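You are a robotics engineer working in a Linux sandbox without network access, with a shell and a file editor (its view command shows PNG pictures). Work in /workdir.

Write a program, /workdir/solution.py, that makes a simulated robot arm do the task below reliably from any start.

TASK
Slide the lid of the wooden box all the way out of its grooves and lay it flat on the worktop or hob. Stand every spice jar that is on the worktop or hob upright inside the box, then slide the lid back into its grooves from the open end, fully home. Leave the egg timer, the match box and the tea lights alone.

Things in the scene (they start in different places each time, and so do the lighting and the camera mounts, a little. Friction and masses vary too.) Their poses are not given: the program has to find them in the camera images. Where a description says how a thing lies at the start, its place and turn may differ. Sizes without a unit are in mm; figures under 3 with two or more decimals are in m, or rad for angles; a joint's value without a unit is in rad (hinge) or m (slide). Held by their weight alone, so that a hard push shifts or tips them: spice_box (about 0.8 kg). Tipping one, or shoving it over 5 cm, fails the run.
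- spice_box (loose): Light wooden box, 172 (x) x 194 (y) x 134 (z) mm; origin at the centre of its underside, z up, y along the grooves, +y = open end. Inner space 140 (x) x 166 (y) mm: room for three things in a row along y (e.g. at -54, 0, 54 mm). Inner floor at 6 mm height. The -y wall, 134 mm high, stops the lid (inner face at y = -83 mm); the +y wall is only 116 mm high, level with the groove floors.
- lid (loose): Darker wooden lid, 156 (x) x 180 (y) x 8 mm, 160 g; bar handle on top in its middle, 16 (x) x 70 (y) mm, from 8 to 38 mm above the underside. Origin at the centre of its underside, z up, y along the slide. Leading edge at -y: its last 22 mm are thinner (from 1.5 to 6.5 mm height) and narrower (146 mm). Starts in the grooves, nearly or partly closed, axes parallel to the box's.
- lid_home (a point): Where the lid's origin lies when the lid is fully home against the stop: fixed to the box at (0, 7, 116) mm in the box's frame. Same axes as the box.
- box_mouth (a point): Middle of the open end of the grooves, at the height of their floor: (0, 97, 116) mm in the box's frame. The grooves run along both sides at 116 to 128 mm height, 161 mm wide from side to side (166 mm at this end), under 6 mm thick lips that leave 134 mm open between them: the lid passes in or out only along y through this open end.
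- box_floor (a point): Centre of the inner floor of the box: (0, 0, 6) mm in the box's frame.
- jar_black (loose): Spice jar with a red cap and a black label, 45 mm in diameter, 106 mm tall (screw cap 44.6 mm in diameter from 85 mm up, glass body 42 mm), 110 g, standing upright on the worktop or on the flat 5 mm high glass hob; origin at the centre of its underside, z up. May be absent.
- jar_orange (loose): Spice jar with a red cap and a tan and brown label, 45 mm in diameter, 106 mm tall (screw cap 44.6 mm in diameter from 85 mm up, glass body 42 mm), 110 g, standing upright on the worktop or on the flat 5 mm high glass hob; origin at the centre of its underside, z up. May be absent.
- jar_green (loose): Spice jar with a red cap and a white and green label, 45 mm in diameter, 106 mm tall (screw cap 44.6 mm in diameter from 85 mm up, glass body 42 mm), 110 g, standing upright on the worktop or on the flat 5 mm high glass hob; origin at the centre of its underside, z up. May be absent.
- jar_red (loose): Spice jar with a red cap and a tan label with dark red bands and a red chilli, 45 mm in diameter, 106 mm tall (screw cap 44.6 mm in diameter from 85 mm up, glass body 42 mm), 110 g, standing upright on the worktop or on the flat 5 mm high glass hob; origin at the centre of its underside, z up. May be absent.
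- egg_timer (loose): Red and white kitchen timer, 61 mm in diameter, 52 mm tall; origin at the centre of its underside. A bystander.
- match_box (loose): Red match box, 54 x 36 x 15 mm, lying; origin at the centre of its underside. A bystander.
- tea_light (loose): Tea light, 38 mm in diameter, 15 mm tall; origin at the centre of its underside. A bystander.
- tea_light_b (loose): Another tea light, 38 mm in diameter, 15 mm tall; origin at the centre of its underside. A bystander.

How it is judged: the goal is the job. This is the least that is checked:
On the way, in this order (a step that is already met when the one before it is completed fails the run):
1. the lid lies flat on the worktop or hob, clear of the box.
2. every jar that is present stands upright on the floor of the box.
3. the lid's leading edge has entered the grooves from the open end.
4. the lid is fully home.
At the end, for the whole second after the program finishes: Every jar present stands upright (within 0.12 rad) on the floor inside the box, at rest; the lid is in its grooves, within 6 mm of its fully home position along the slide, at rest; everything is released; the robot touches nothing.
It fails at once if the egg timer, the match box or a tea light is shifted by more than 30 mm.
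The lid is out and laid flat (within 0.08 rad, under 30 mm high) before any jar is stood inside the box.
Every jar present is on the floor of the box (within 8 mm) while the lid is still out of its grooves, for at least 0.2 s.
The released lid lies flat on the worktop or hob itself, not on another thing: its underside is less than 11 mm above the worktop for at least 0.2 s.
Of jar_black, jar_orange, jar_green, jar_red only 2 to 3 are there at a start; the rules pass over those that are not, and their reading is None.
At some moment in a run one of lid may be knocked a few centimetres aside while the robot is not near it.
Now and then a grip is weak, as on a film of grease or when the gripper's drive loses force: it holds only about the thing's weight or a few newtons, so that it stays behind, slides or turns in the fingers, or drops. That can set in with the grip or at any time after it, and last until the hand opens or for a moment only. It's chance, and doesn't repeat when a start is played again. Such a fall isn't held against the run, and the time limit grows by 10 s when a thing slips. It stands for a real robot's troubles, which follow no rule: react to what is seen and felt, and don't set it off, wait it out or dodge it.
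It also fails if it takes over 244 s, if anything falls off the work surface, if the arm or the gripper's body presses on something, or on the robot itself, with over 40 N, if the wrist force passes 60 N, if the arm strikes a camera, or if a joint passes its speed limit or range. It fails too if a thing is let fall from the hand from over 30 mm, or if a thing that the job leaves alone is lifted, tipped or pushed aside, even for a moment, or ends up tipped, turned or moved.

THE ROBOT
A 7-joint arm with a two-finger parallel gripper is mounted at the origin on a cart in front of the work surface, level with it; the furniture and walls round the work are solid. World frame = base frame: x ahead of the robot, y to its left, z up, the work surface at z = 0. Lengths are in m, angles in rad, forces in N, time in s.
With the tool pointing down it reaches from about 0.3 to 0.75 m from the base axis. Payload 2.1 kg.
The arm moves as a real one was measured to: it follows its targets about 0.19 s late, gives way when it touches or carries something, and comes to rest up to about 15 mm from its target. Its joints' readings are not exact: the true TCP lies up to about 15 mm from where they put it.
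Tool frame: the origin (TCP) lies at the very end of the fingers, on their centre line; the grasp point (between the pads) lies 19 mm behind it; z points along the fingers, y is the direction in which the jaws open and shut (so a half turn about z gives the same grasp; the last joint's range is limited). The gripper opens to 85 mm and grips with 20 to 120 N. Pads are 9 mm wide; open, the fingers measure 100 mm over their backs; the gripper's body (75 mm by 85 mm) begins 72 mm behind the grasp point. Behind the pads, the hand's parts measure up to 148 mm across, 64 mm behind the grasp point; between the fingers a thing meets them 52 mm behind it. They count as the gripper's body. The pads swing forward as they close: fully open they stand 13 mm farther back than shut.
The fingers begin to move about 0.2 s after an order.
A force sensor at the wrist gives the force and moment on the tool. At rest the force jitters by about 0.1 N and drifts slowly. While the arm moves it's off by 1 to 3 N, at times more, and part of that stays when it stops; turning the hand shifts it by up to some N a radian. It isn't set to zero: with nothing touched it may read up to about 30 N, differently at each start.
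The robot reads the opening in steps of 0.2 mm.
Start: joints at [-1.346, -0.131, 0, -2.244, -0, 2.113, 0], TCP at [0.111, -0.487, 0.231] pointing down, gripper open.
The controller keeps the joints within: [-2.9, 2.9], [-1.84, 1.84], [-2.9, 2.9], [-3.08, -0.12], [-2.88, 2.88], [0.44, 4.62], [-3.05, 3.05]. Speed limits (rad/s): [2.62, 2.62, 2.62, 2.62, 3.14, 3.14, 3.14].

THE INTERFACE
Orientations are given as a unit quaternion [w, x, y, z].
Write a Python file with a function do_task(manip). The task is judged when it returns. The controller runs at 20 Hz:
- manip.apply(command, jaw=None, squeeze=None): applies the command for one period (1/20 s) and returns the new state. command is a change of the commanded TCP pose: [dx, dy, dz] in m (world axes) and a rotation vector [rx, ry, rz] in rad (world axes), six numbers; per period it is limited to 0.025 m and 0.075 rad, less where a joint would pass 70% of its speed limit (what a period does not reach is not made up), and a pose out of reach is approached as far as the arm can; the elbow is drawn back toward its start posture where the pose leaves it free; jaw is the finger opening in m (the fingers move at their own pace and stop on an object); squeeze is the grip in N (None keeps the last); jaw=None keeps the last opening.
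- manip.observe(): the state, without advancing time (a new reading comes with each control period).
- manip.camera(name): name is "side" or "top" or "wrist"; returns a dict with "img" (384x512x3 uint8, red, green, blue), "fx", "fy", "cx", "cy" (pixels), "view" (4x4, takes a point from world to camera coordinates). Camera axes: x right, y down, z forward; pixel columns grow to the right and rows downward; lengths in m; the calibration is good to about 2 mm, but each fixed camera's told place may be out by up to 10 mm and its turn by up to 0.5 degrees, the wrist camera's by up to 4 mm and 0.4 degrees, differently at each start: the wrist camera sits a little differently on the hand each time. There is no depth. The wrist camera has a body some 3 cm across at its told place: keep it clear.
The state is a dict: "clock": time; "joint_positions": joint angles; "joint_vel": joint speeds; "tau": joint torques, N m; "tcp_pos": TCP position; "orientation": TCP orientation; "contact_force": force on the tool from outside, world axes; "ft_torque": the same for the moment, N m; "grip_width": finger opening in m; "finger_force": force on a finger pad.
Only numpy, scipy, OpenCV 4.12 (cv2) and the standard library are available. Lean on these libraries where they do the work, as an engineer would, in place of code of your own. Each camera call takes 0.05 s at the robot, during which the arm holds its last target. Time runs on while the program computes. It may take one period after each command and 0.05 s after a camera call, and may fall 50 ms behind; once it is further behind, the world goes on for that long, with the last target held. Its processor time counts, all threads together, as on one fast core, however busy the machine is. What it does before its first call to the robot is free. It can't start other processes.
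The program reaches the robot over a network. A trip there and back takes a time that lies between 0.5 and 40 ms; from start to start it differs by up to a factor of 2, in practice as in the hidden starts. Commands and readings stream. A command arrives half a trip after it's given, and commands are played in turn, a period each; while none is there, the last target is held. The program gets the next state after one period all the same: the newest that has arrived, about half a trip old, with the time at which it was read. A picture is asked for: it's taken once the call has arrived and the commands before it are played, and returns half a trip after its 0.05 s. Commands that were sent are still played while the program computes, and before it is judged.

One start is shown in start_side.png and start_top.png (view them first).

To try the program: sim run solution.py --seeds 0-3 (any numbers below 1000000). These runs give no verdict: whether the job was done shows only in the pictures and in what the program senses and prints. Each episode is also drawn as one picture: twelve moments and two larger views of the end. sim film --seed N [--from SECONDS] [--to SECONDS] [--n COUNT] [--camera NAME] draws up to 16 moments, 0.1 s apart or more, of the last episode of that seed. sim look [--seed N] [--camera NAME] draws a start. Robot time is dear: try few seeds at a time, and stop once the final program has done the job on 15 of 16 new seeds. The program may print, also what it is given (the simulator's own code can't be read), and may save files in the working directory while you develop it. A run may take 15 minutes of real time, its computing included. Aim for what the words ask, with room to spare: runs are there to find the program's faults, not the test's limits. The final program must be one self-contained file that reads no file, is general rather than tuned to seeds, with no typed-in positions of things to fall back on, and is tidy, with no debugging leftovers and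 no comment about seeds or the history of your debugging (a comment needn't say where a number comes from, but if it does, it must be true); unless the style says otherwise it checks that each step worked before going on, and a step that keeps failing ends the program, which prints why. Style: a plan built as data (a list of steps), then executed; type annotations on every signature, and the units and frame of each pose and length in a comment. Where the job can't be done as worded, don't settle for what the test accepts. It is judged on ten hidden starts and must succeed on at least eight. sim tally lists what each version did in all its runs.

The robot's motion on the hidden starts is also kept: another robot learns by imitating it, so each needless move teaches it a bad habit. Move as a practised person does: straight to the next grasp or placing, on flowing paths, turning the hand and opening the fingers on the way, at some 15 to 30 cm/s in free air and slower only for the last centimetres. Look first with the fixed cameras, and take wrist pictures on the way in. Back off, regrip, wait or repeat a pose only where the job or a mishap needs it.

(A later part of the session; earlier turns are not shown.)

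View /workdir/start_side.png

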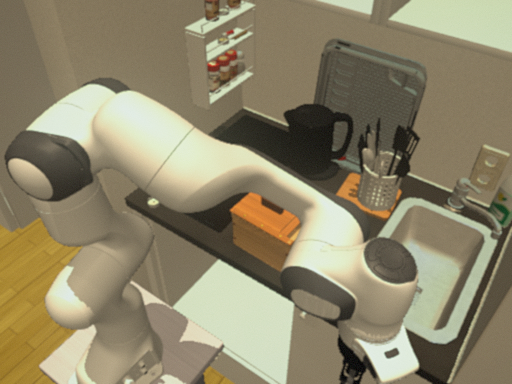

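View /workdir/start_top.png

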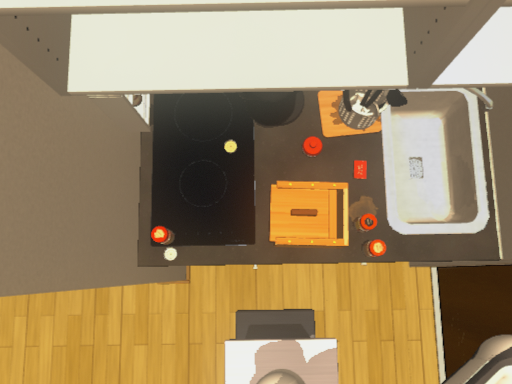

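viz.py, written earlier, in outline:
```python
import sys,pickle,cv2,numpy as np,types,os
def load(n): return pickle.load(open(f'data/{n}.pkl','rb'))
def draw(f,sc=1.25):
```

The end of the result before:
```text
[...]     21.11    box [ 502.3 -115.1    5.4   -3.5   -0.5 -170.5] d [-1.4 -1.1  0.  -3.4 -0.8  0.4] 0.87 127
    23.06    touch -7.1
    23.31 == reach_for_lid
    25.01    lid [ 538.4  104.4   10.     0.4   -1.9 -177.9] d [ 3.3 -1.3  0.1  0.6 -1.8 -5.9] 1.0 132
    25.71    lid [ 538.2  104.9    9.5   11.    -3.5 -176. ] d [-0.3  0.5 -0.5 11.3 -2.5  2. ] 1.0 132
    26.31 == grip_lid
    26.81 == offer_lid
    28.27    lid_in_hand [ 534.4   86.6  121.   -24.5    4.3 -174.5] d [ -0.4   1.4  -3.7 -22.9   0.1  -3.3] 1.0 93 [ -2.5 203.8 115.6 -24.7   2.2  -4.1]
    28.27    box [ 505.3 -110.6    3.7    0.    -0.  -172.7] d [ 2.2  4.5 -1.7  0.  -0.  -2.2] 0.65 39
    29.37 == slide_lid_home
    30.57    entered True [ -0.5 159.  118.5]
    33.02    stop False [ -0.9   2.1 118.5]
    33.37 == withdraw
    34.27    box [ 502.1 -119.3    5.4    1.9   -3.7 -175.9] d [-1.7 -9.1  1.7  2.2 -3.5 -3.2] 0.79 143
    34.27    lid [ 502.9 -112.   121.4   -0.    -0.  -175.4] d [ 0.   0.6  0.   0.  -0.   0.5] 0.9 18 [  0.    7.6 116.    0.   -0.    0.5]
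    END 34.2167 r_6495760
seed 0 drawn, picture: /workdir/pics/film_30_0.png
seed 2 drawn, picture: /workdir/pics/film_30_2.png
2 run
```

```bash
cd /workdir; python3 viz.py r_6631675 l 3.0 8.0 2; echo;  python3 viz.py r_6631675 l 13.5 16 2; echo; python3 viz.py r_6631675 l 34 42 2;python3 viz.py r_6631675 f 0 99 box lid
```

View /workdir/pics/v.png

```text
3.11 [ 506  -58  221    5    9 1384] e [-1  6 21 -7  4 35] F [-0.5 -1.9  0.1] w 45.0 ff 0
3.21 [ 508  -60  212    3    9 1390] e [ 0  4 25 -6  5 36] F [-1.3 -3.3  0.5] w 45.0 ff 0
3.31 [ 508  -63  200    0    7 1394] e [ 1  3 26 -6  4 36] F [-0.3 -3.6  0.1] w 45.0 ff 0
3.41 [ 508  -64  185   -3    6 1399] e [ 1  3 25 -7  4 37] F [-1.8 -3.   0.3] w 45.0 ff 0
3.51 [ 508  -65  171   -5    5 1404] e [ 1  3 23 -7  4 38] F [-0.5 -2.3 -0.9] w 45.0 ff 0
3.61 [ 508  -66  157   -7    4 1409] e [ 0  3 19 -8  3 40] F [-1.2 -2.3 -1.5] w 45.0 ff 0
3.71 [ 507  -68  144   -9    2 1413] e [ 0  2 10 -9  2 42] F [-1.2 -3.4 -0.5] w 45.0 ff 0
3.81 [ 507  -69  134  -10    2 1415] e [ -1   1   0 -10   2  45] F [-0.8 -3.  -1.1] w 45.0 ff 0
3.91 [ 507  -69  129  -10    1 1416] e [ -1   0  -5 -10   1  45] F [-0.7 -2.7 -1. ] w 45.0 ff 0
4.01 [ 507  -70  129  -11   -2 1416] e [  0   0  -5 -11  -2  46] F [-1.2 -2.4 -0.2] w 45.0 ff 0
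4.11 [ 508  -70  130  -12   -5 1417] e [  1   0  -5 -12  -5  46] F [-0.9 -2.6 -0.1] w 31.6 ff 0
4.21 [ 509  -69  131  -13   -8 1415] e [  1   0  -3 -13  -8  45] F [-0.4 -2.8  0.1] w 16.6 ff 0
4.31 [ 509  -69  132  -14  -11 1413] e [  2   0  -2 -14 -11  42] F [-0.9 -2.7 -1.9] w 13.6 ff 59
4.41 [ 509  -69  132  -15  -10 1411] e [  1  -1  -2 -15 -10  40] F [-0.5  0.4  0.4] w 13.6 ff 59
4.51 [ 508  -69  132  -15   -9 1408] e [ -1  -7  -4 -15  -9  38] F [-0.3 -0.3  0.1] w 13.6 ff 59
4.61 [ 508  -66  133  -15  -10 1406] e [ -3 -17  -4 -15 -10  35] F [-0.2 -0.5  0.6] w 13.6 ff 59
4.71 [ 510  -59  133  -16  -12 1404] e [ -5 -23  -3 -16 -12  33] F [-0.6 -1.2  0.9] w 13.6 ff 59
4.81 [ 511  -48  134  -16  -13 1403] e [ -6 -25  -3 -16 -13  33] F [-0.5 -0.9  0.2] w 13.6 ff 59
4.91 [ 513  -35  134  -17  -15 1404] e [ -7 -24  -2 -17 -15  33] F [ 0.4 -0.3  0.6] w 13.6 ff 59
5.01 [ 515  -21  136  -17  -18 1404] e [ -7 -23  -1 -17 -18  33] F [ 0.6 -0.8 -1.4] w 13.6 ff 59
5.11 [ 517   -8  135  -18  -19 1405] e [ -8 -23  -1 -18 -19  34] F [-0.7 -0.6 -1.7] w 13.6 ff 59
5.21 [ 520    5  135  -18  -21 1405] e [ -8 -23  -1 -18 -21  34] F [-0.2 -1.1 -1.1] w 13.6 ff 59
5.31 [ 523   18  135  -18  -22 1404] e [ -7 -22  -1 -18 -22  33] F [ 0.1 -0.9 -1.3] w 13.6 ff 59
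5.41 [ 526   31  135  -18  -23 1404] e [ -7 -22  -1 -18 -23  33] F [-0.9  0.6 -1.5] w 13.6 ff 59
5.51 [ 528   43  135  -18  -22 1404] e [ -7 -21  -1 -18 -22  33] F [-0.8 -0.7  0.7] w 13.6 ff 59
5.61 [ 532   56  136  -18  -24 1404] e [ -4 -15   0 -18 -24  34] F [-0.   0.6  0.6] w 13.6 ff 59
5.71 [ 535   68  137  -17  -23 1405] e [ -2  -5   1 -17 -23  34] F [ 0.2 -0.1  1.1] w 13.6 ff 59
5.86 [ 537   77  137  -16  -22 1406] e [  1   1   1 -17 -21  35] F [-0.1  0.6  0.5] w 13.6 ff 59
5.96 [ 538   79  137  -16  -20 1405] e [  2  -8   1 -18 -19  34] F [-0.  -0.5 -0.1] w 13.6 ff 59
6.06 [ 538   81  137  -15  -18 1404] e [  3 -16   5 -19 -17  32] F [-0.  -1.1 -0.1] w 13.6 ff 59
6.16 [ 537   88  136  -15  -16 1403] e [  2 -12  16 -19 -16  31] F [-0.4 -0.6  0.8] w 13.6 ff 59
6.26 [ 535   97  131  -15  -10 1404] e [  0  -4  29 -19  -9  32] F [-1.5 -0.5  1. ] w 13.6 ff 59
6.36 [ 533  102  122  -16   -6 1406] e [ -2   2  38 -21  -5  34] F [-0.5  0.2  1.1] w 13.6 ff 59
6.46 [ 533  104  107  -17   -5 1405] e [ -2   3  41 -21  -4  33] F [-0.5 -0.   0.2] w 13.6 ff 59
6.56 [ 533  102   88  -17   -3 1404] e [ -1   2  39 -21  -2  32] F [-2.  -1.7 -0.1] w 13.6 ff 59
6.66 [ 533  100   67  -17   -1 1403] e [ -2   0  30 -21   0  31] F [ 1.2 -0.5 -0.3] w 13.6 ff 59
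6.76 [ 533   99   48  -16    1 1402] e [ -2  -1  16 -20   2  30] F [-0.5 -0.9 -0.5] w 13.6 ff 59
6.86 [ 533   99   34  -15    4 1402] e [ -2  -1   3 -19   5  30] F [ 0.1 -0.7 -0.4] w 13.6 ff 59
6.96 [ 533  100   26  -14    4 1403] e [ -2  -1  -2 -18   5  31] F [-0.7 -0.6 -0.7] w 13.6 ff 59
7.06 [ 534  100   23  -13    0 1404] e [ -1   0  -1 -18   1  32] F [-0.5 -0.4 -0.4] w 13.6 ff 59
7.16 [ 535  101   23  -14   -5 1405] e [  0   0   2 -18  -5  33] F [-0.2  0.2  0.7] w 13.6 ff 59
7.26 [ 536  101   24  -14  -10 1406] e [  1   1   5 -18  -9  34] F [-0.4 -0.  -0.2] w 13.6 ff 59
7.36 [ 537  101   23  -15  -14 1406] e [  2   1   7 -19 -13  34] F [-0.1 -0.4  0.2] w 13.6 ff 59
7.46 [ 537  101   21  -15  -16 1406] e [  2   0   9 -19 -15  34] F [-0.7 -0.1  1. ] w 13.6 ff 59
7.56 [ 538  100   20  -15  -19 1406] e [  1   0   0 -16 -14  33] F [-1.8 -0.4  8.1] w 13.6 ff 60
7.66 [ 538  100   20  -16  -21 1407] e [  1   0   0 -16 -15  34] F [-0.8 -0.1  2.9] w 13.6 ff 59
7.76 [ 538  101   21  -17  -22 1408] e [  1   0   1 -18 -16  35] F [-0.2  0.   1.7] w 19.6 ff 0
7.86 [ 538  100   21  -19  -22 1408] e [  1   0   1 -19 -16  35] F [-0.1 -0.2  1.8] w 34.6 ff 0
7.96 [ 538  100   21  -19  -22 1408] e [  1   0  -1 -20 -16  35] F [-0.2 -0.2  1.6] w 44.8 ff 0

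13.57 [ 506  -26  237   -3   -6 1401] e [-11  35   3  -3  -6  24] F [-0.9 -0.1  0.1] w 43.9 ff 18
13.67 [ 507  -49  237   -4   -7 1401] e [-11  20   3  -4  -7  24] F [-0.3 -1.3  0.6] w 43.9 ff 18
13.82 [ 510  -70  236   -7   -7 1402] e [-8  2  4 -7 -7 25] F [ 0.1 -2.   0.1] w 43.9 ff 18
13.92 [ 511  -74  235   -8   -7 1403] e [-6  2 12 -8 -7 29] F [ 0.3 -0.8  0.6] w 43.9 ff 18
14.02 [ 513  -75  232  -10   -9 1405] e [ -4   1  25 -10  -9  31] F [ 0.  -0.   1.3] w 43.9 ff 18
14.12 [ 515  -77  224  -14  -12 1407] e [ -1  -1  35 -14 -12  33] F [ 0.8 -0.2  1.7] w 43.9 ff 18
14.22 [ 517  -78  209  -18  -12 1409] e [  0  -2  39 -18 -12  35] F [ 1.2 -0.4  0.7] w 43.9 ff 18
14.32 [ 517  -78  190  -20  -11 1410] e [  0  -2  38 -20 -11  36] F [0.3 0.  0.8] w 43.9 ff 18
14.42 [ 517  -78  170  -21   -8 1411] e [  0  -2  35 -21  -8  37] F [ 1.  -0.4 -0.2] w 43.9 ff 18
14.52 [ 516  -77  150  -21   -7 1411] e [  0  -1  33 -21  -7  37] F [0.9 0.7 0.7] w 43.9 ff 18
14.62 [ 516  -77  131  -21   -6 1411] e [ -1  -1  28 -21  -6  37] F [ 0.4 -0.6 -0.1] w 43.9 ff 18
14.72 [ 516  -77  113  -21   -5 1411] e [ -1  -1  17 -21  -5  37] F [ 0.4 -0.8 -0.4] w 43.9 ff 18
14.82 [ 515  -78  100  -22   -3 1411] e [ -2  -2   4 -22  -3  37] F [ 0.1  0.2 -0.1] w 43.9 ff 18
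14.92 [ 515  -78   92  -22   -2 1410] e [ -2  -2  -1 -22  -2  36] F [ 0.4 -0.7 -1. ] w 43.9 ff 18
15.02 [ 516  -78   89  -21   -3 1409] e [ -1  -1  -1 -21  -3  35] F [ 0.3 -0.4 -0.5] w 43.9 ff 18
15.12 [ 517  -77   89  -19   -7 1409] e [  0  -1   2 -19  -7  35] F [ 0.4 -0.1  0.4] w 43.9 ff 18
15.22 [ 518  -77   89  -18  -11 1408] e [  1  -1   5 -18 -11  34] F [ 0.6 -0.2  0.3] w 43.9 ff 18
15.32 [ 518  -76   88  -16  -13 1408] e [  1   0   7 -16 -13  34] F [ 0.4 -0.3  0.3] w 43.9 ff 18
15.42 [ 517  -76   86  -15  -15 1407] e [  1   0   8 -15 -15  33] F [ 0.3 -0.4  0.7] w 43.9 ff 18
15.52 [ 517  -76   83  -15  -15 1407] e [  0   0   8 -15 -15  33] F [ 0.1 -0.3  0.4] w 43.9 ff 18
15.62 [ 517  -76   79  -15  -14 1407] e [  0   0   7 -15 -14  33] F [ 1.4 -0.3  0.6] w 43.9 ff 18
15.72 [ 517  -75   76  -14  -15 1407] e [  0   1   7 -14 -15  33] F [-0.9  0.7  8.7] w 43.2 ff 45
15.82 [ 518  -75   77  -14  -17 1408] e [  1   0   0 -15 -13  34] F [-0.5 -0.1  5.9] w 43.0 ff 46
15.92 [ 518  -75   77  -13  -17 1407] e [  1   0   0 -14 -14  33] F [0.3 0.  2.5] w 43.0 ff 46

34.04 [ 540  100   67  -19   -1 1398] e [ -1  -2  31 -19  -1  30] F [1.2 0.2 2.6] w 45.0 ff 0
34.14 [ 539  100   51  -19   -2 1398] e [ -1  -1  25 -19  -2  30] F [ 1.  -0.1  1.1] w 45.0 ff 0
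34.24 [ 539  100   35  -19   -1 1398] e [ -2  -1  12 -19  -1  30] F [0.6 0.3 0.3] w 45.0 ff 0
34.34 [ 539  100   23  -18    1 1399] e [ -2  -1   0 -18   1  30] F [ 0.7  0.6 -0.1] w 45.0 ff 0
34.44 [ 538  100   17  -17    0 1399] e [ -2  -1  -6 -17   0  31] F [0.3 0.4 0.2] w 45.0 ff 0
34.54 [ 539  100   17  -18   -3 1399] e [ -1  -1  -7 -18  -3  31] F [0.3 1.  1.7] w 45.0 ff 0
34.64 [ 540  101   17  -18   -7 1400] e [  0   0  -6 -18  -7  32] F [0.4 0.7 0.9] w 31.6 ff 0
34.74 [ 541  101   19  -19  -10 1401] e [  1   0  -5 -19 -10  33] F [0.7 0.7 1.3] w 16.6 ff 0
34.84 [ 542  101   21  -20  -13 1402] e [  2   0  -3 -20 -13  33] F [ 0.3  0.8 -0.5] w 13.9 ff 59
34.94 [ 543  101   21  -20  -15 1402] e [  2   0  -3 -20 -15  33] F [ 0.6  0.6 -0.9] w 13.9 ff 59
35.04 [ 543  100   22  -20  -16 1401] e [  2   0 -11 -20 -16  32] F [ 0.5  0.7 -1.2] w 13.9 ff 59
35.14 [ 544  101   24  -18  -19 1397] e [  3   0 -25 -18 -19  29] F [ 1.1 -0.2 -1.4] w 13.9 ff 59
35.24 [ 545  101   30  -16  -20 1396] e [  4   0 -38 -16 -20  27] F [ 0.6  0.2 -1.3] w 13.9 ff 59
35.34 [ 545  100   44  -16  -19 1395] e [  4   2 -45 -16 -19  26] F [ 0.9  0.6 -0.4] w 13.9 ff 59
35.44 [ 545  100   63  -18  -19 1395] e [  7  10 -45 -18 -19  23] F [-0.1 -0.  -1.4] w 13.9 ff 59
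35.54 [ 544   96   86  -19  -21 1397] e [  9  18 -38 -19 -21  22] F [ 0.8  0.6 -0.2] w 13.9 ff 59
35.64 [ 543   88  109  -21  -23 1401] e [  9  13 -23 -21 -23  24] F [ 1.   0.6 -0.5] w 13.9 ff 59
35.74 [ 542   80  129  -23  -26 1402] e [  8   5  -6 -23 -26  26] F [ 0.2  0.3 -0.2] w 13.9 ff 59
35.84 [ 540   75  141  -23  -28 1403] e [  6   0   6 -23 -28  26] F [0.6 0.9 0.4] w 13.9 ff 59
35.94 [ 538   74  144  -21  -27 1405] e [  4  -1  10 -21 -27  28] F [0.5 0.4 0.5] w 13.9 ff 59
36.04 [ 535   74  142  -20  -21 1407] e [  1  -1   7 -20 -21  30] F [ 0.8  0.8 -0.1] w 13.9 ff 59
36.14 [ 531   74  139  -19  -13 1409] e [ -3  -2   4 -19 -13  32] F [-0.4  0.6 -0.8] w 13.9 ff 59
36.24 [ 529   74  136  -18   -7 1410] e [ -4  -1   1 -18  -7  33] F [ 0.1  0.4 -1.1] w 13.9 ff 59
36.34 [ 529   74  133  -17   -2 1410] e [ -5  -1  -1 -17  -2  34] F [ 0.4  0.3 -0.8] w 13.9 ff 59
36.44 [ 528   74  132  -17    1 1410] e [ -6  -1  -3 -17   1  34] F [ 0.2  0.5 -1. ] w 13.9 ff 59
36.54 [ 528   73  132  -16    1 1410] e [ -6  -2  -3 -16   1  33] F [ 0.5  0.5 -0.8] w 13.9 ff 59
36.69 [ 530   74  133  -16   -2 1409] e [ -4  -1  -2 -15  -2  33] F [ 0.5  0.7 -1.1] w 13.9 ff 59
36.79 [ 531   74  134  -16   -4 1410] e [-4  1  1 -8 -6 37] F [ 0.4  0.7 -0.8] w 13.9 ff 59
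36.89 [ 532   74  134  -16   -5 1409] e [-3  3  2 -4 -8 38] F [ 0.4  0.7 -0.5] w 13.9 ff 59
36.99 [ 533   73  134  -16   -5 1408] e [-2  2  2 -4 -7 37] F [ 0.8  0.6 -0.5] w 13.9 ff 59
37.09 [ 533   73  133  -17   -4 1407] e [-2  2  1 -5 -7 36] F [ 0.7  0.4 -0.7] w 13.9 ff 59
37.19 [ 534   72  132  -17   -5 1407] e [-1  1  0 -5 -7 36] F [ 0.6  0.3 -0.6] w 13.9 ff 59
37.29 [ 534   72  131  -18   -5 1408] e [ 0  1  0 -6 -8 37] F [ 0.6  0.4 -0.7] w 13.9 ff 59
37.39 [ 535   72  131  -20   -6 1409] e [ 0  1 -1 -8 -8 39] F [ 0.6  0.2 -0.7] w 13.9 ff 59
37.49 [ 535   72  131  -23   -7 1409] e [  0   1  -1 -11  -9  39] F [-0.  -0.2 -0. ] w 13.9 ff 60
37.59 [ 535   72  131  -25   -7 1409] e [  1   3  -1 -13 -10  38] F [ 0.1  0.1 -0. ] w 13.9 ff 60
37.69 [ 535   71  131  -26   -8 1408] e [  2   6  -1 -14 -10  37] F [-0.1  0.3  0.1] w 13.9 ff 60
37.79 [ 536   69  131  -28   -8 1405] e [  3   8  -1 -16 -11  34] F [-0.3  0.4  0.2] w 13.9 ff 60
37.89 [ 536   65  131  -29   -8 1399] e [  4   8  -1 -17 -11  28] F [-0.1  0.1  0.5] w 13.9 ff 60
37.99 [ 536   61  131  -30   -8 1394] e [  5   8  -1 -18 -10  23] F [ 0.3  0.5 -0.2] w 13.9 ff 60
38.09 [ 536   57  131  -31   -7 1393] e [  5   8  -1 -19 -10  22] F [0.2 0.2 0.6] w 13.9 ff 60
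38.19 [ 535   53  130  -31   -7 1394] e [  5   8  -2 -19 -10  24] F [0.1 0.1 0.4] w 13.9 ff 60
38.29 [ 534   49  130  -32   -7 1397] e [  5   8  -2 -20 -10  26] F [-0.2  0.8 -0.3] w 13.9 ff 60
38.39 [ 532   45  131  -32   -7 1400] e [  4   8  -1 -20 -10  29] F [ 0.1 -0.1  0.3] w 13.9 ff 60
38.49 [ 530   41  131  -33   -8 1402] e [  3   7  -1 -21 -10  31] F [-0.1  0.4  0.3] w 13.9 ff 60
38.59 [ 529   36  132  -33   -8 1404] e [  2   6   0 -21 -11  33] F [-0.2  0.2 -0.3] w 13.9 ff 60
38.69 [ 528   31  132  -33   -9 1405] e [  1   4   0 -21 -12  34] F [ 0.4  0.1 -0.5] w 13.9 ff 60
38.79 [ 526   27  132  -33   -9 1406] e [  1   3   1 -21 -12  35] F [ 0.5 -0.2  0.1] w 13.9 ff 60
38.89 [ 526   24  133  -33  -10 1406] e [  2  10   1 -21 -12  36] F [-0.   0.2  0.2] w 13.9 ff 60
38.99 [ 525   20  132  -34  -10 1408] e [  3  17   0 -22 -12  37] F [0.1 1.4 0.1] w 13.9 ff 60
39.09 [ 523   11  132  -33   -9 1408] e [  4  21   0 -21 -12  38] F [ 0.1  1.5 -0.2] w 13.9 ff 60
39.19 [ 521    0  132  -32   -8 1408] e [  4  21   0 -20 -11  37] F [-0.8  1.  -0.8] w 13.9 ff 59
39.29 [ 519  -14  132  -32   -8 1406] e [  4  19   0 -20 -10  35] F [-0.1  0.3 -0.2] w 13.9 ff 59
39.39 [ 516  -27  132  -31   -7 1405] e [  4  18   0 -19 -10  34] F [-0.1 -0.1  0.4] w 13.9 ff 59
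39.49 [ 514  -39  132  -30   -7 1404] e [  4  17   0 -18 -10  33] F [-0.7  0.1 -0.4] w 13.9 ff 59
39.59 [ 511  -51  132  -29   -7 1404] e [  4  17   0 -17 -10  33] F [0.1 0.3 0.3] w 13.9 ff 59
39.69 [ 509  -62  132  -28   -8 1404] e [  3  18   0 -16 -10  33] F [ 1.   0.3 -0. ] w 13.9 ff 59
39.79 [ 506  -74  132  -27   -8 1404] e [  3  18   0 -15 -10  34] F [-1.  -0.1 -0.4] w 13.9 ff 59
39.89 [ 504  -85  132  -27   -8 1404] e [  2  13   0 -15 -10  34] F [ 0.3 -0.5  0.4] w 13.9 ff 59
39.99 [ 502  -95  132  -26   -8 1404] e [  0   6   0 -14 -10  33] F [ 0.2  0.1 -0.3] w 13.9 ff 59
40.09 [ 500 -102  132  -26   -8 1403] e [ -1   1   0 -14 -11  32] F [-0.5 -0.5 -0.3] w 13.9 ff 59
40.19 [ 500 -106  132  -26   -8 1404] e [ -1   0   0 -14 -11  33] F [ 0.2 -0.1  0. ] w 13.9 ff 59
40.29 [ 499 -107  132  -26   -9 1404] e [ -1   2   0 -14 -11  34] F [-0.1  0.4 -0.2] w 13.9 ff 59
40.39 [ 499 -108  132  -26   -9 1405] e [  0   3   0 -14 -12  34] F [-0.3  0.4 -0. ] w 13.9 ff 59
40.49 [ 499 -110  132  -26   -9 1405] e [  0   4   0 -14 -12  34] F [ 0.4  0.4 -0.1] w 13.9 ff 59
40.59 [ 499 -112  132  -26  -10 1405] e [  0   5   0 -14 -12  34] F [ 0.2  0.4 -0.2] w 13.9 ff 59
40.69 [ 498 -114  132  -27  -10 1404] e [  0   5   0 -15 -12  34] F [ 0.2 -0.1  0.2] w 13.9 ff 59
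40.79 [ 498 -117  132  -26  -10 1404] e [  0   4   0 -14 -12  33] F [0.3 3.2 0.6] w 13.9 ff 60
40.89 [ 498 -118  132  -26  -10 1404] e [  1   6   0 -14 -13  34] F [0.3 3.  0.6] w 13.9 ff 60
40.99 [ 497 -118  132  -26  -10 1405] e [  1   8   0 -14 -13  34] F [0.3 3.  0.7] w 13.9 ff 60
41.09 [ 497 -120  132  -26  -10 1406] e [  1   9   0 -14 -13  35] F [0.5 3.1 0.8] w 13.9 ff 60
41.19 [ 497 -122  132  -26  -10 1406] e [  1   9   1 -14 -13  35] F [0.6 3.  0.5] w 13.9 ff 60
41.29 [ 496 -126  132  -26  -10 1406] e [  1   7   1 -14 -13  35] F [0.8 2.8 0.4] w 13.9 ff 59
41.39 [ 495 -130  132  -26  -10 1405] e [  0   5   1 -14 -13  34] F [1.1 2.7 0.3] w 13.9 ff 59
41.49 [ 494 -133  132  -26  -10 1404] e [ -1   1   1 -14 -13  33] F [ 0.6  2.6 -0.2] w 13.9 ff 59
41.59 [ 493 -135  132  -26  -10 1403] e [ -2  -1   1 -14 -13  32] F [-0.3  0.4  1.5] w 19.6 ff 0
41.69 [ 493 -138  133  -26  -12 1400] e [ -2  -4   1 -14 -14  30] F [-0.2 -0.1  1.5] w 34.6 ff 0
41.79 [ 494 -140  134  -27  -13 1398] e [ -1  -5   0 -15 -16  28] F [-0.3  0.1  1.8] w 44.8 ff 0
41.89 [ 494 -139  134  -27  -14 1399] e [ -1  -5  -7 -15 -17  29] F [-0.5  0.1  1.6] w 45.0 ff 0
41.99 [ 496 -138  136  -28  -17 1403] e [  1  -4 -23 -16 -20  32] F [0.1 0.1 0.7] w 45.0 ff 0
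```

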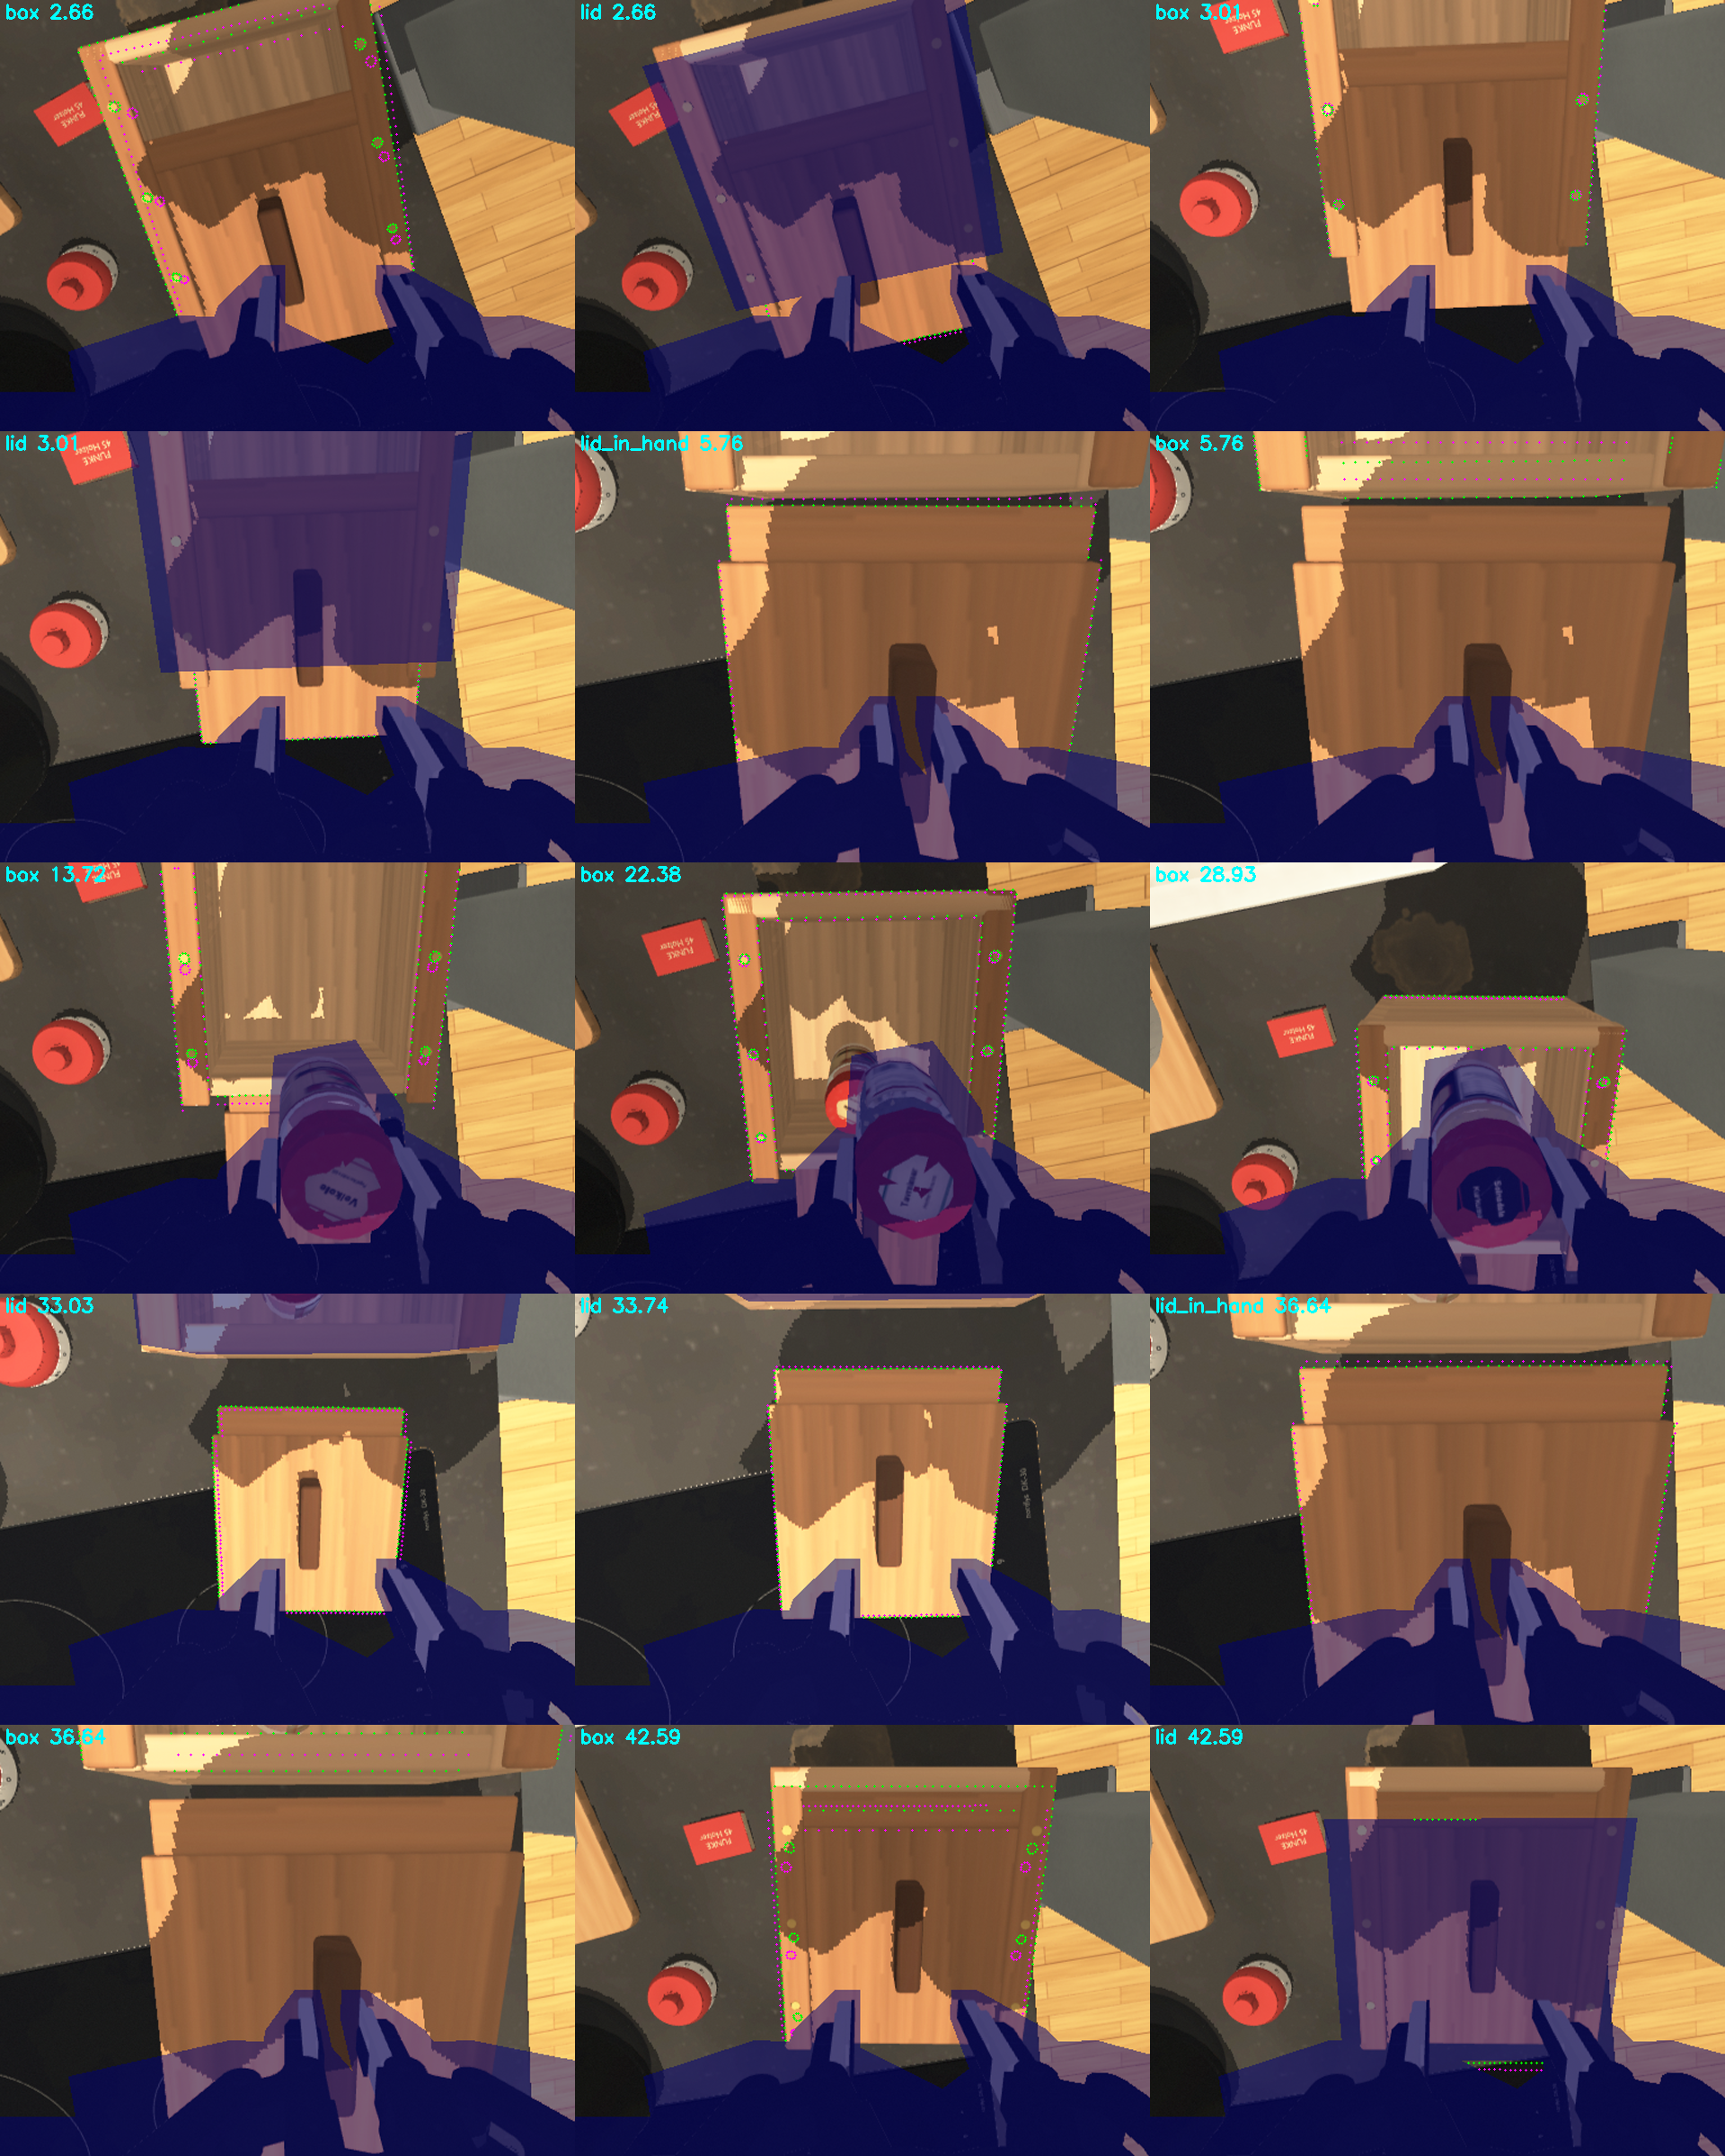

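```bash
cd /workdir; python3 viz.py r_6495760 l 26 33.4 3; python3 viz.py r_6631675 l 10.9 13.5 3;python3 viz.py r_6631675 l 19.5 24.5 8; python3 - <<'E'
from viz import *
f=load('r_6495760')[2]; sheet([draw(x,1.9) for x in f if x[0]=='lid_in_hand' or 25<x[1]<26],2)
E
```

View /workdir/pics/v.png

```text
26.01 [ 537  104   67  -21   10 1417] e [ -1  -1  32 -21  10  22] F [-0.2 -0.7  1. ] w 45.0 ff 0
26.16 [ 536  105   42  -21    9 1417] e [ -2   0  19 -21   9  22] F [-0.8 -0.5 -0.5] w 45.0 ff 0
26.31 [ 536  105   22  -20   11 1417] e [ -2   0   0 -20  11  22] F [-1.  -0.8 -0.4] w 45.0 ff 0
26.46 [ 536  105   16  -20   10 1418] e [ -2   0  -7 -20  10  23] F [-2.2 -0.9  3.6] w 45.0 ff 2
26.61 [ 539  105   17  -20    0 1419] e [  1   0  -5 -20   0  24] F [-0.2 -0.4  0.7] w 31.6 ff 0
26.76 [ 540  105   20  -21   -5 1420] e [  2   0  -2 -21  -5  25] F [-0.9 -0.8 -0.8] w 13.9 ff 59
26.91 [ 541  105   21  -22   -7 1420] e [  3   0  -3 -22  -7  25] F [-0.6 -0.5 -1. ] w 13.9 ff 59
27.06 [ 541  105   21  -22   -8 1419] e [  3   0 -18 -22  -8  24] F [-0.8 -0.3 -1.6] w 13.9 ff 59
27.21 [ 542  105   28  -20   -8 1415] e [  3   0 -39 -20  -8  20] F [ 0.4 -0.6 -3.1] w 13.9 ff 58
27.36 [ 541  104   51  -21   -6 1414] e [  3   5 -47 -21  -6  17] F [-0.8  0.6 -2.7] w 13.2 ff 64
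27.51 [ 542  100   85  -23   -8 1416] e [  4  12 -39 -23  -8  16] F [-0.3  0.3 -0.9] w 13.2 ff 64
27.66 [ 541   90  118  -26  -13 1418] e [  4   3 -16 -26 -13  18] F [-1.1 -1.9 -0.4] w 13.2 ff 64
27.81 [ 540   85  139  -26  -17 1419] e [  2  -2   4 -26 -17  19] F [-0.7 -1.9  0.1] w 13.2 ff 64
27.96 [ 538   85  143  -23  -14 1422] e [  1  -2   8 -23 -14  21] F [-0.4 -0.4 -1.2] w 13.2 ff 64
28.11 [ 536   86  139  -21   -6 1424] e [ -1  -1   5 -21  -6  24] F [-0.6 -0.4 -0.5] w 13.2 ff 64
28.32 [ 534   86  133  -20    6 1426] e [ -4  -1  -2 -21   7  25] F [-0.5 -0.8 -1. ] w 13.2 ff 64
28.47 [ 533   86  132  -17    9 1427] e [ -6   4  -5 -37  13  25] F [-0.5 -0.2 -1.3] w 13.2 ff 64
28.62 [ 535   84  133   -5    8 1428] e [ -4   3  -4 -27  12  26] F [ 0.  -0.5 -1.4] w 13.2 ff 64
28.77 [ 538   81  134    1    6 1427] e [ -2   0  -2 -22  10  26] F [-0.3 -0.6 -0.9] w 13.2 ff 64
28.92 [ 539   80  135    3    4 1427] e [ -1  -1  -1 -20   8  26] F [-0.6 -0.4 -1. ] w 13.2 ff 64
29.07 [ 539   80  136    4    1 1427] e [  0  -1  -1 -19   5  25] F [-0.3 -0.6 -1.1] w 13.2 ff 64
29.22 [ 540   81  136    4   -2 1427] e [  1  -1   0 -18   2  26] F [-0.4 -0.8 -0.8] w 13.2 ff 64
29.37 [ 541   81  137    5   -4 1428] e [  1   0   0 -18   0  26] F [-0.3 -0.7 -0.9] w 13.2 ff 64
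29.52 [ 541   82  137    5   -5 1429] e [  2   3   1 -18  -1  28] F [-0.1  0.3  0. ] w 13.2 ff 64
29.67 [ 541   81  137    4   -5 1428] e [  3   7   1 -18  -1  26] F [-0.3  0.4  0.1] w 13.2 ff 64
29.82 [ 540   76  137    3   -5 1427] e [  3   8   0 -19  -1  25] F [-0.2  0.4 -0.6] w 13.2 ff 64
29.97 [ 538   69  137    3   -5 1426] e [  3   8   0 -19  -1  25] F [-0.5 -0.3  0.1] w 13.2 ff 64
30.12 [ 537   63  137    3   -5 1427] e [  2   8   0 -19  -1  25] F [-0.1  0.  -0.1] w 13.2 ff 64
30.27 [ 535   58  137    3   -5 1427] e [  1   8   0 -19  -1  26] F [-0.2  0.3 -0. ] w 13.2 ff 64
30.42 [ 533   52  137    4   -5 1428] e [  1   8   0 -19  -1  26] F [ 0.2  0.3 -0.3] w 13.2 ff 64
30.57 [ 532   45  137    4   -6 1427] e [  1   6   0 -19  -2  26] F [ 0.1  0.  -0.5] w 13.2 ff 64
30.72 [ 531   39  137    4   -6 1427] e [  0   5   0 -18  -2  25] F [-0.6 -0.1  0.2] w 13.2 ff 64
30.87 [ 531   34  137    4   -6 1428] e [  2  15   0 -18  -2  26] F [-0.1  0.8  0.4] w 13.2 ff 64
31.02 [ 529   23  137    5   -6 1429] e [  4  22   0 -18  -2  27] F [0.1 0.4 0.4] w 13.2 ff 64
31.17 [ 527    5  137    5   -6 1427] e [  5  21   1 -18  -2  26] F [0.2 0.1 0.2] w 13.2 ff 64
31.32 [ 523  -16  137    5   -5 1426] e [  4  19   1 -17  -1  24] F [ 0.2 -1.2  0.8] w 13.2 ff 64
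31.47 [ 520  -34  137    6   -5 1425] e [  4  18   1 -17  -1  24] F [-0.1 -0.   0.1] w 13.2 ff 64
31.62 [ 516  -52  137    6   -5 1426] e [  3  18   1 -16  -1  24] F [ 0.1 -0.5  0.4] w 13.2 ff 64
31.77 [ 513  -69  137    7   -5 1426] e [  3  17   1 -16  -1  25] F [ 0.4 -0.3 -0.2] w 13.2 ff 64
31.92 [ 509  -85  137    7   -5 1426] e [  0   6   0 -16  -1  24] F [ 0.  -0.2  0.4] w 13.2 ff 64
32.07 [ 508  -94  137    7   -5 1425] e [ -1   1   0 -16  -1  24] F [-0.1 -0.1  0.1] w 13.2 ff 64
32.22 [ 507  -97  137    7   -6 1426] e [  0   2   0 -16  -2  25] F [0.  0.4 0.2] w 13.2 ff 64
32.37 [ 507  -99  137    6   -6 1427] e [  0   4   0 -16  -2  26] F [0.2 0.7 0.1] w 13.2 ff 64
32.52 [ 507 -101  137    6   -6 1427] e [  0   5   0 -16  -2  25] F [-0.2  0.5  0.2] w 13.2 ff 64
32.67 [ 506 -105  137    6   -6 1426] e [  0   5   0 -16  -2  25] F [-0.2  0.3 -0.1] w 13.2 ff 64
32.82 [ 505 -108  137    6   -6 1428] e [  0   6   0 -16  -2  26] F [0.4 3.  0.2] w 13.2 ff 64
32.97 [ 505 -109  137    6   -6 1429] e [  1   9   0 -16  -2  28] F [0.4 3.5 0.3] w 13.2 ff 64
33.12 [ 505 -112  137    6   -6 1428] e [  0  -2   0 -19  -2  25] F [ 0.3  2.  -0.2] w 13.2 ff 64
33.27 [ 505 -111  137    6   -7 1429] e [  0  -2   0 -19  -2  25] F [-0.1  0.1  1.6] w 19.2 ff 0
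10.97 [ 473  301   76  -18   -4 1409] e [  0   1  -5 -18  -4  32] F [-0.2 -0.1  1.6] w 67.9 ff 0
11.12 [ 474  301   77  -17   -9 1410] e [  1   1  -4 -17  -9  32] F [-1.2 -0.5  2.3] w 47.1 ff 0
11.27 [ 475  302   79  -17  -13 1410] e [  2   1  -2 -17 -13  33] F [-0.6 -0.3  0.6] w 43.0 ff 46
11.42 [ 475  301   80  -19  -14 1411] e [  2   1 -10 -19 -14  33] F [-0.6 -0.7 -0.1] w 43.0 ff 46
11.57 [ 476  301   85  -16  -21 1410] e [  3   1 -34 -16 -21  33] F [-0.5 -0.  -0.5] w 43.0 ff 46
11.72 [ 477  300  104  -18  -23 1405] e [  4   0 -54 -18 -23  28] F [-0.5 -1.4 -0.6] w 43.0 ff 46
11.87 [ 478  300  142  -20  -25 1402] e [  5   0 -55 -20 -25  25] F [-1.5 -0.8  0. ] w 43.0 ff 46
12.02 [ 478  300  187  -19  -30 1401] e [  5   1 -38 -19 -30  24] F [-0.2 -1.2  0.2] w 43.0 ff 46
12.17 [ 477  298  224  -17  -36 1402] e [  2  15 -10 -17 -36  24] F [-0.4  0.2  1.2] w 43.0 ff 46
12.32 [ 477  288  240  -16  -37 1405] e [ -2  38   6 -16 -37  27] F [-0.7  1.1  1.5] w 43.0 ff 46
12.47 [ 482  261  240  -19  -32 1408] e [ -1  50   6 -19 -32  30] F [-1.4  2.3  1.2] w 43.0 ff 46
12.62 [ 488  221  235  -26  -17 1406] e [  0  48   1 -26 -17  28] F [-0.8  0.6  1.3] w 43.0 ff 46
12.77 [ 493  178  234  -27   -8 1403] e [  0  44   0 -27  -8  25] F [-1.  -0.5  0.6] w 43.0 ff 46
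12.92 [ 496  138  235  -23   -4 1402] e [ -2  43   1 -23  -4  24] F [-0.2 -0.8 -0. ] w 43.7 ff 22
13.07 [ 498  100  236  -18   -1 1401] e [ -5  43   3 -18  -1  24] F [0.2 0.4 0.6] w 43.9 ff 18
13.22 [ 500   62  237  -12    0 1401] e [ -7  44   3 -12   0  23] F [-0.7 -0.5  1.3] w 43.9 ff 18
13.37 [ 504   24  237   -8   -1 1401] e [-9 45  3 -8 -1 23] F [ 0.2  0.2 -0.1] w 43.9 ff 18
19.82 [ 591  298   82  -21  -14 1408] e [  2   0  -6 -21 -14  34] F [ 0.4 -0.2  0. ] w 43.0 ff 46
20.23 [ 593  299  117  -15  -24 1400] e [  4   0 -56 -15 -24  26] F [-0.4 -0.1 -1.3] w 43.0 ff 46
20.62 [ 590  295  226  -13  -33 1397] e [  8  22  -8 -13 -33  23] F [1.1 0.1 1.1] w 43.0 ff 46
21.02 [ 577  221  236  -30   -9 1400] e [ 19  48   2 -30  -9  26] F [ 0.1  0.3 -0.1] w 43.0 ff 46
21.43 [ 550  113  237  -29    1 1397] e [ 16  41   3 -29   1  23] F [0.8 0.6 0.2] w 43.0 ff 46
21.82 [ 520   13  237  -13    2 1396] e [ 11  42   3 -13   2  22] F [ 2.1 -0.  -0.2] w 43.0 ff 46
22.23 [ 493  -86  236   -5   -2 1396] e [ 4 29  2 -5 -2 22] F [ 0.7 -0.9  0.5] w 43.0 ff 46
22.68 [ 482 -124  232   -3  -12 1401] e [ -4  -1  26  -3 -12  27] F [-0.1  0.2  0.8] w 43.0 ff 46
23.07 [ 483 -122  170  -20  -13 1411] e [ -3   0  35 -20 -13  38] F [-1.   0.4  0.9] w 43.0 ff 46
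23.48 [ 482 -123  100  -23   -6 1412] e [ -4  -1   5 -23  -6  38] F [-0.1  0.2 -1.1] w 43.0 ff 46
23.88 [ 485 -123   88  -18  -12 1408] e [ -1  -1   4 -18 -12  34] F [0.  0.6 0.3] w 43.0 ff 46
24.27 [ 487 -122   80  -15  -15 1407] e [  1   0   8 -15 -15  33] F [-3.   2.6 14.4] w 43.0 ff 48
```

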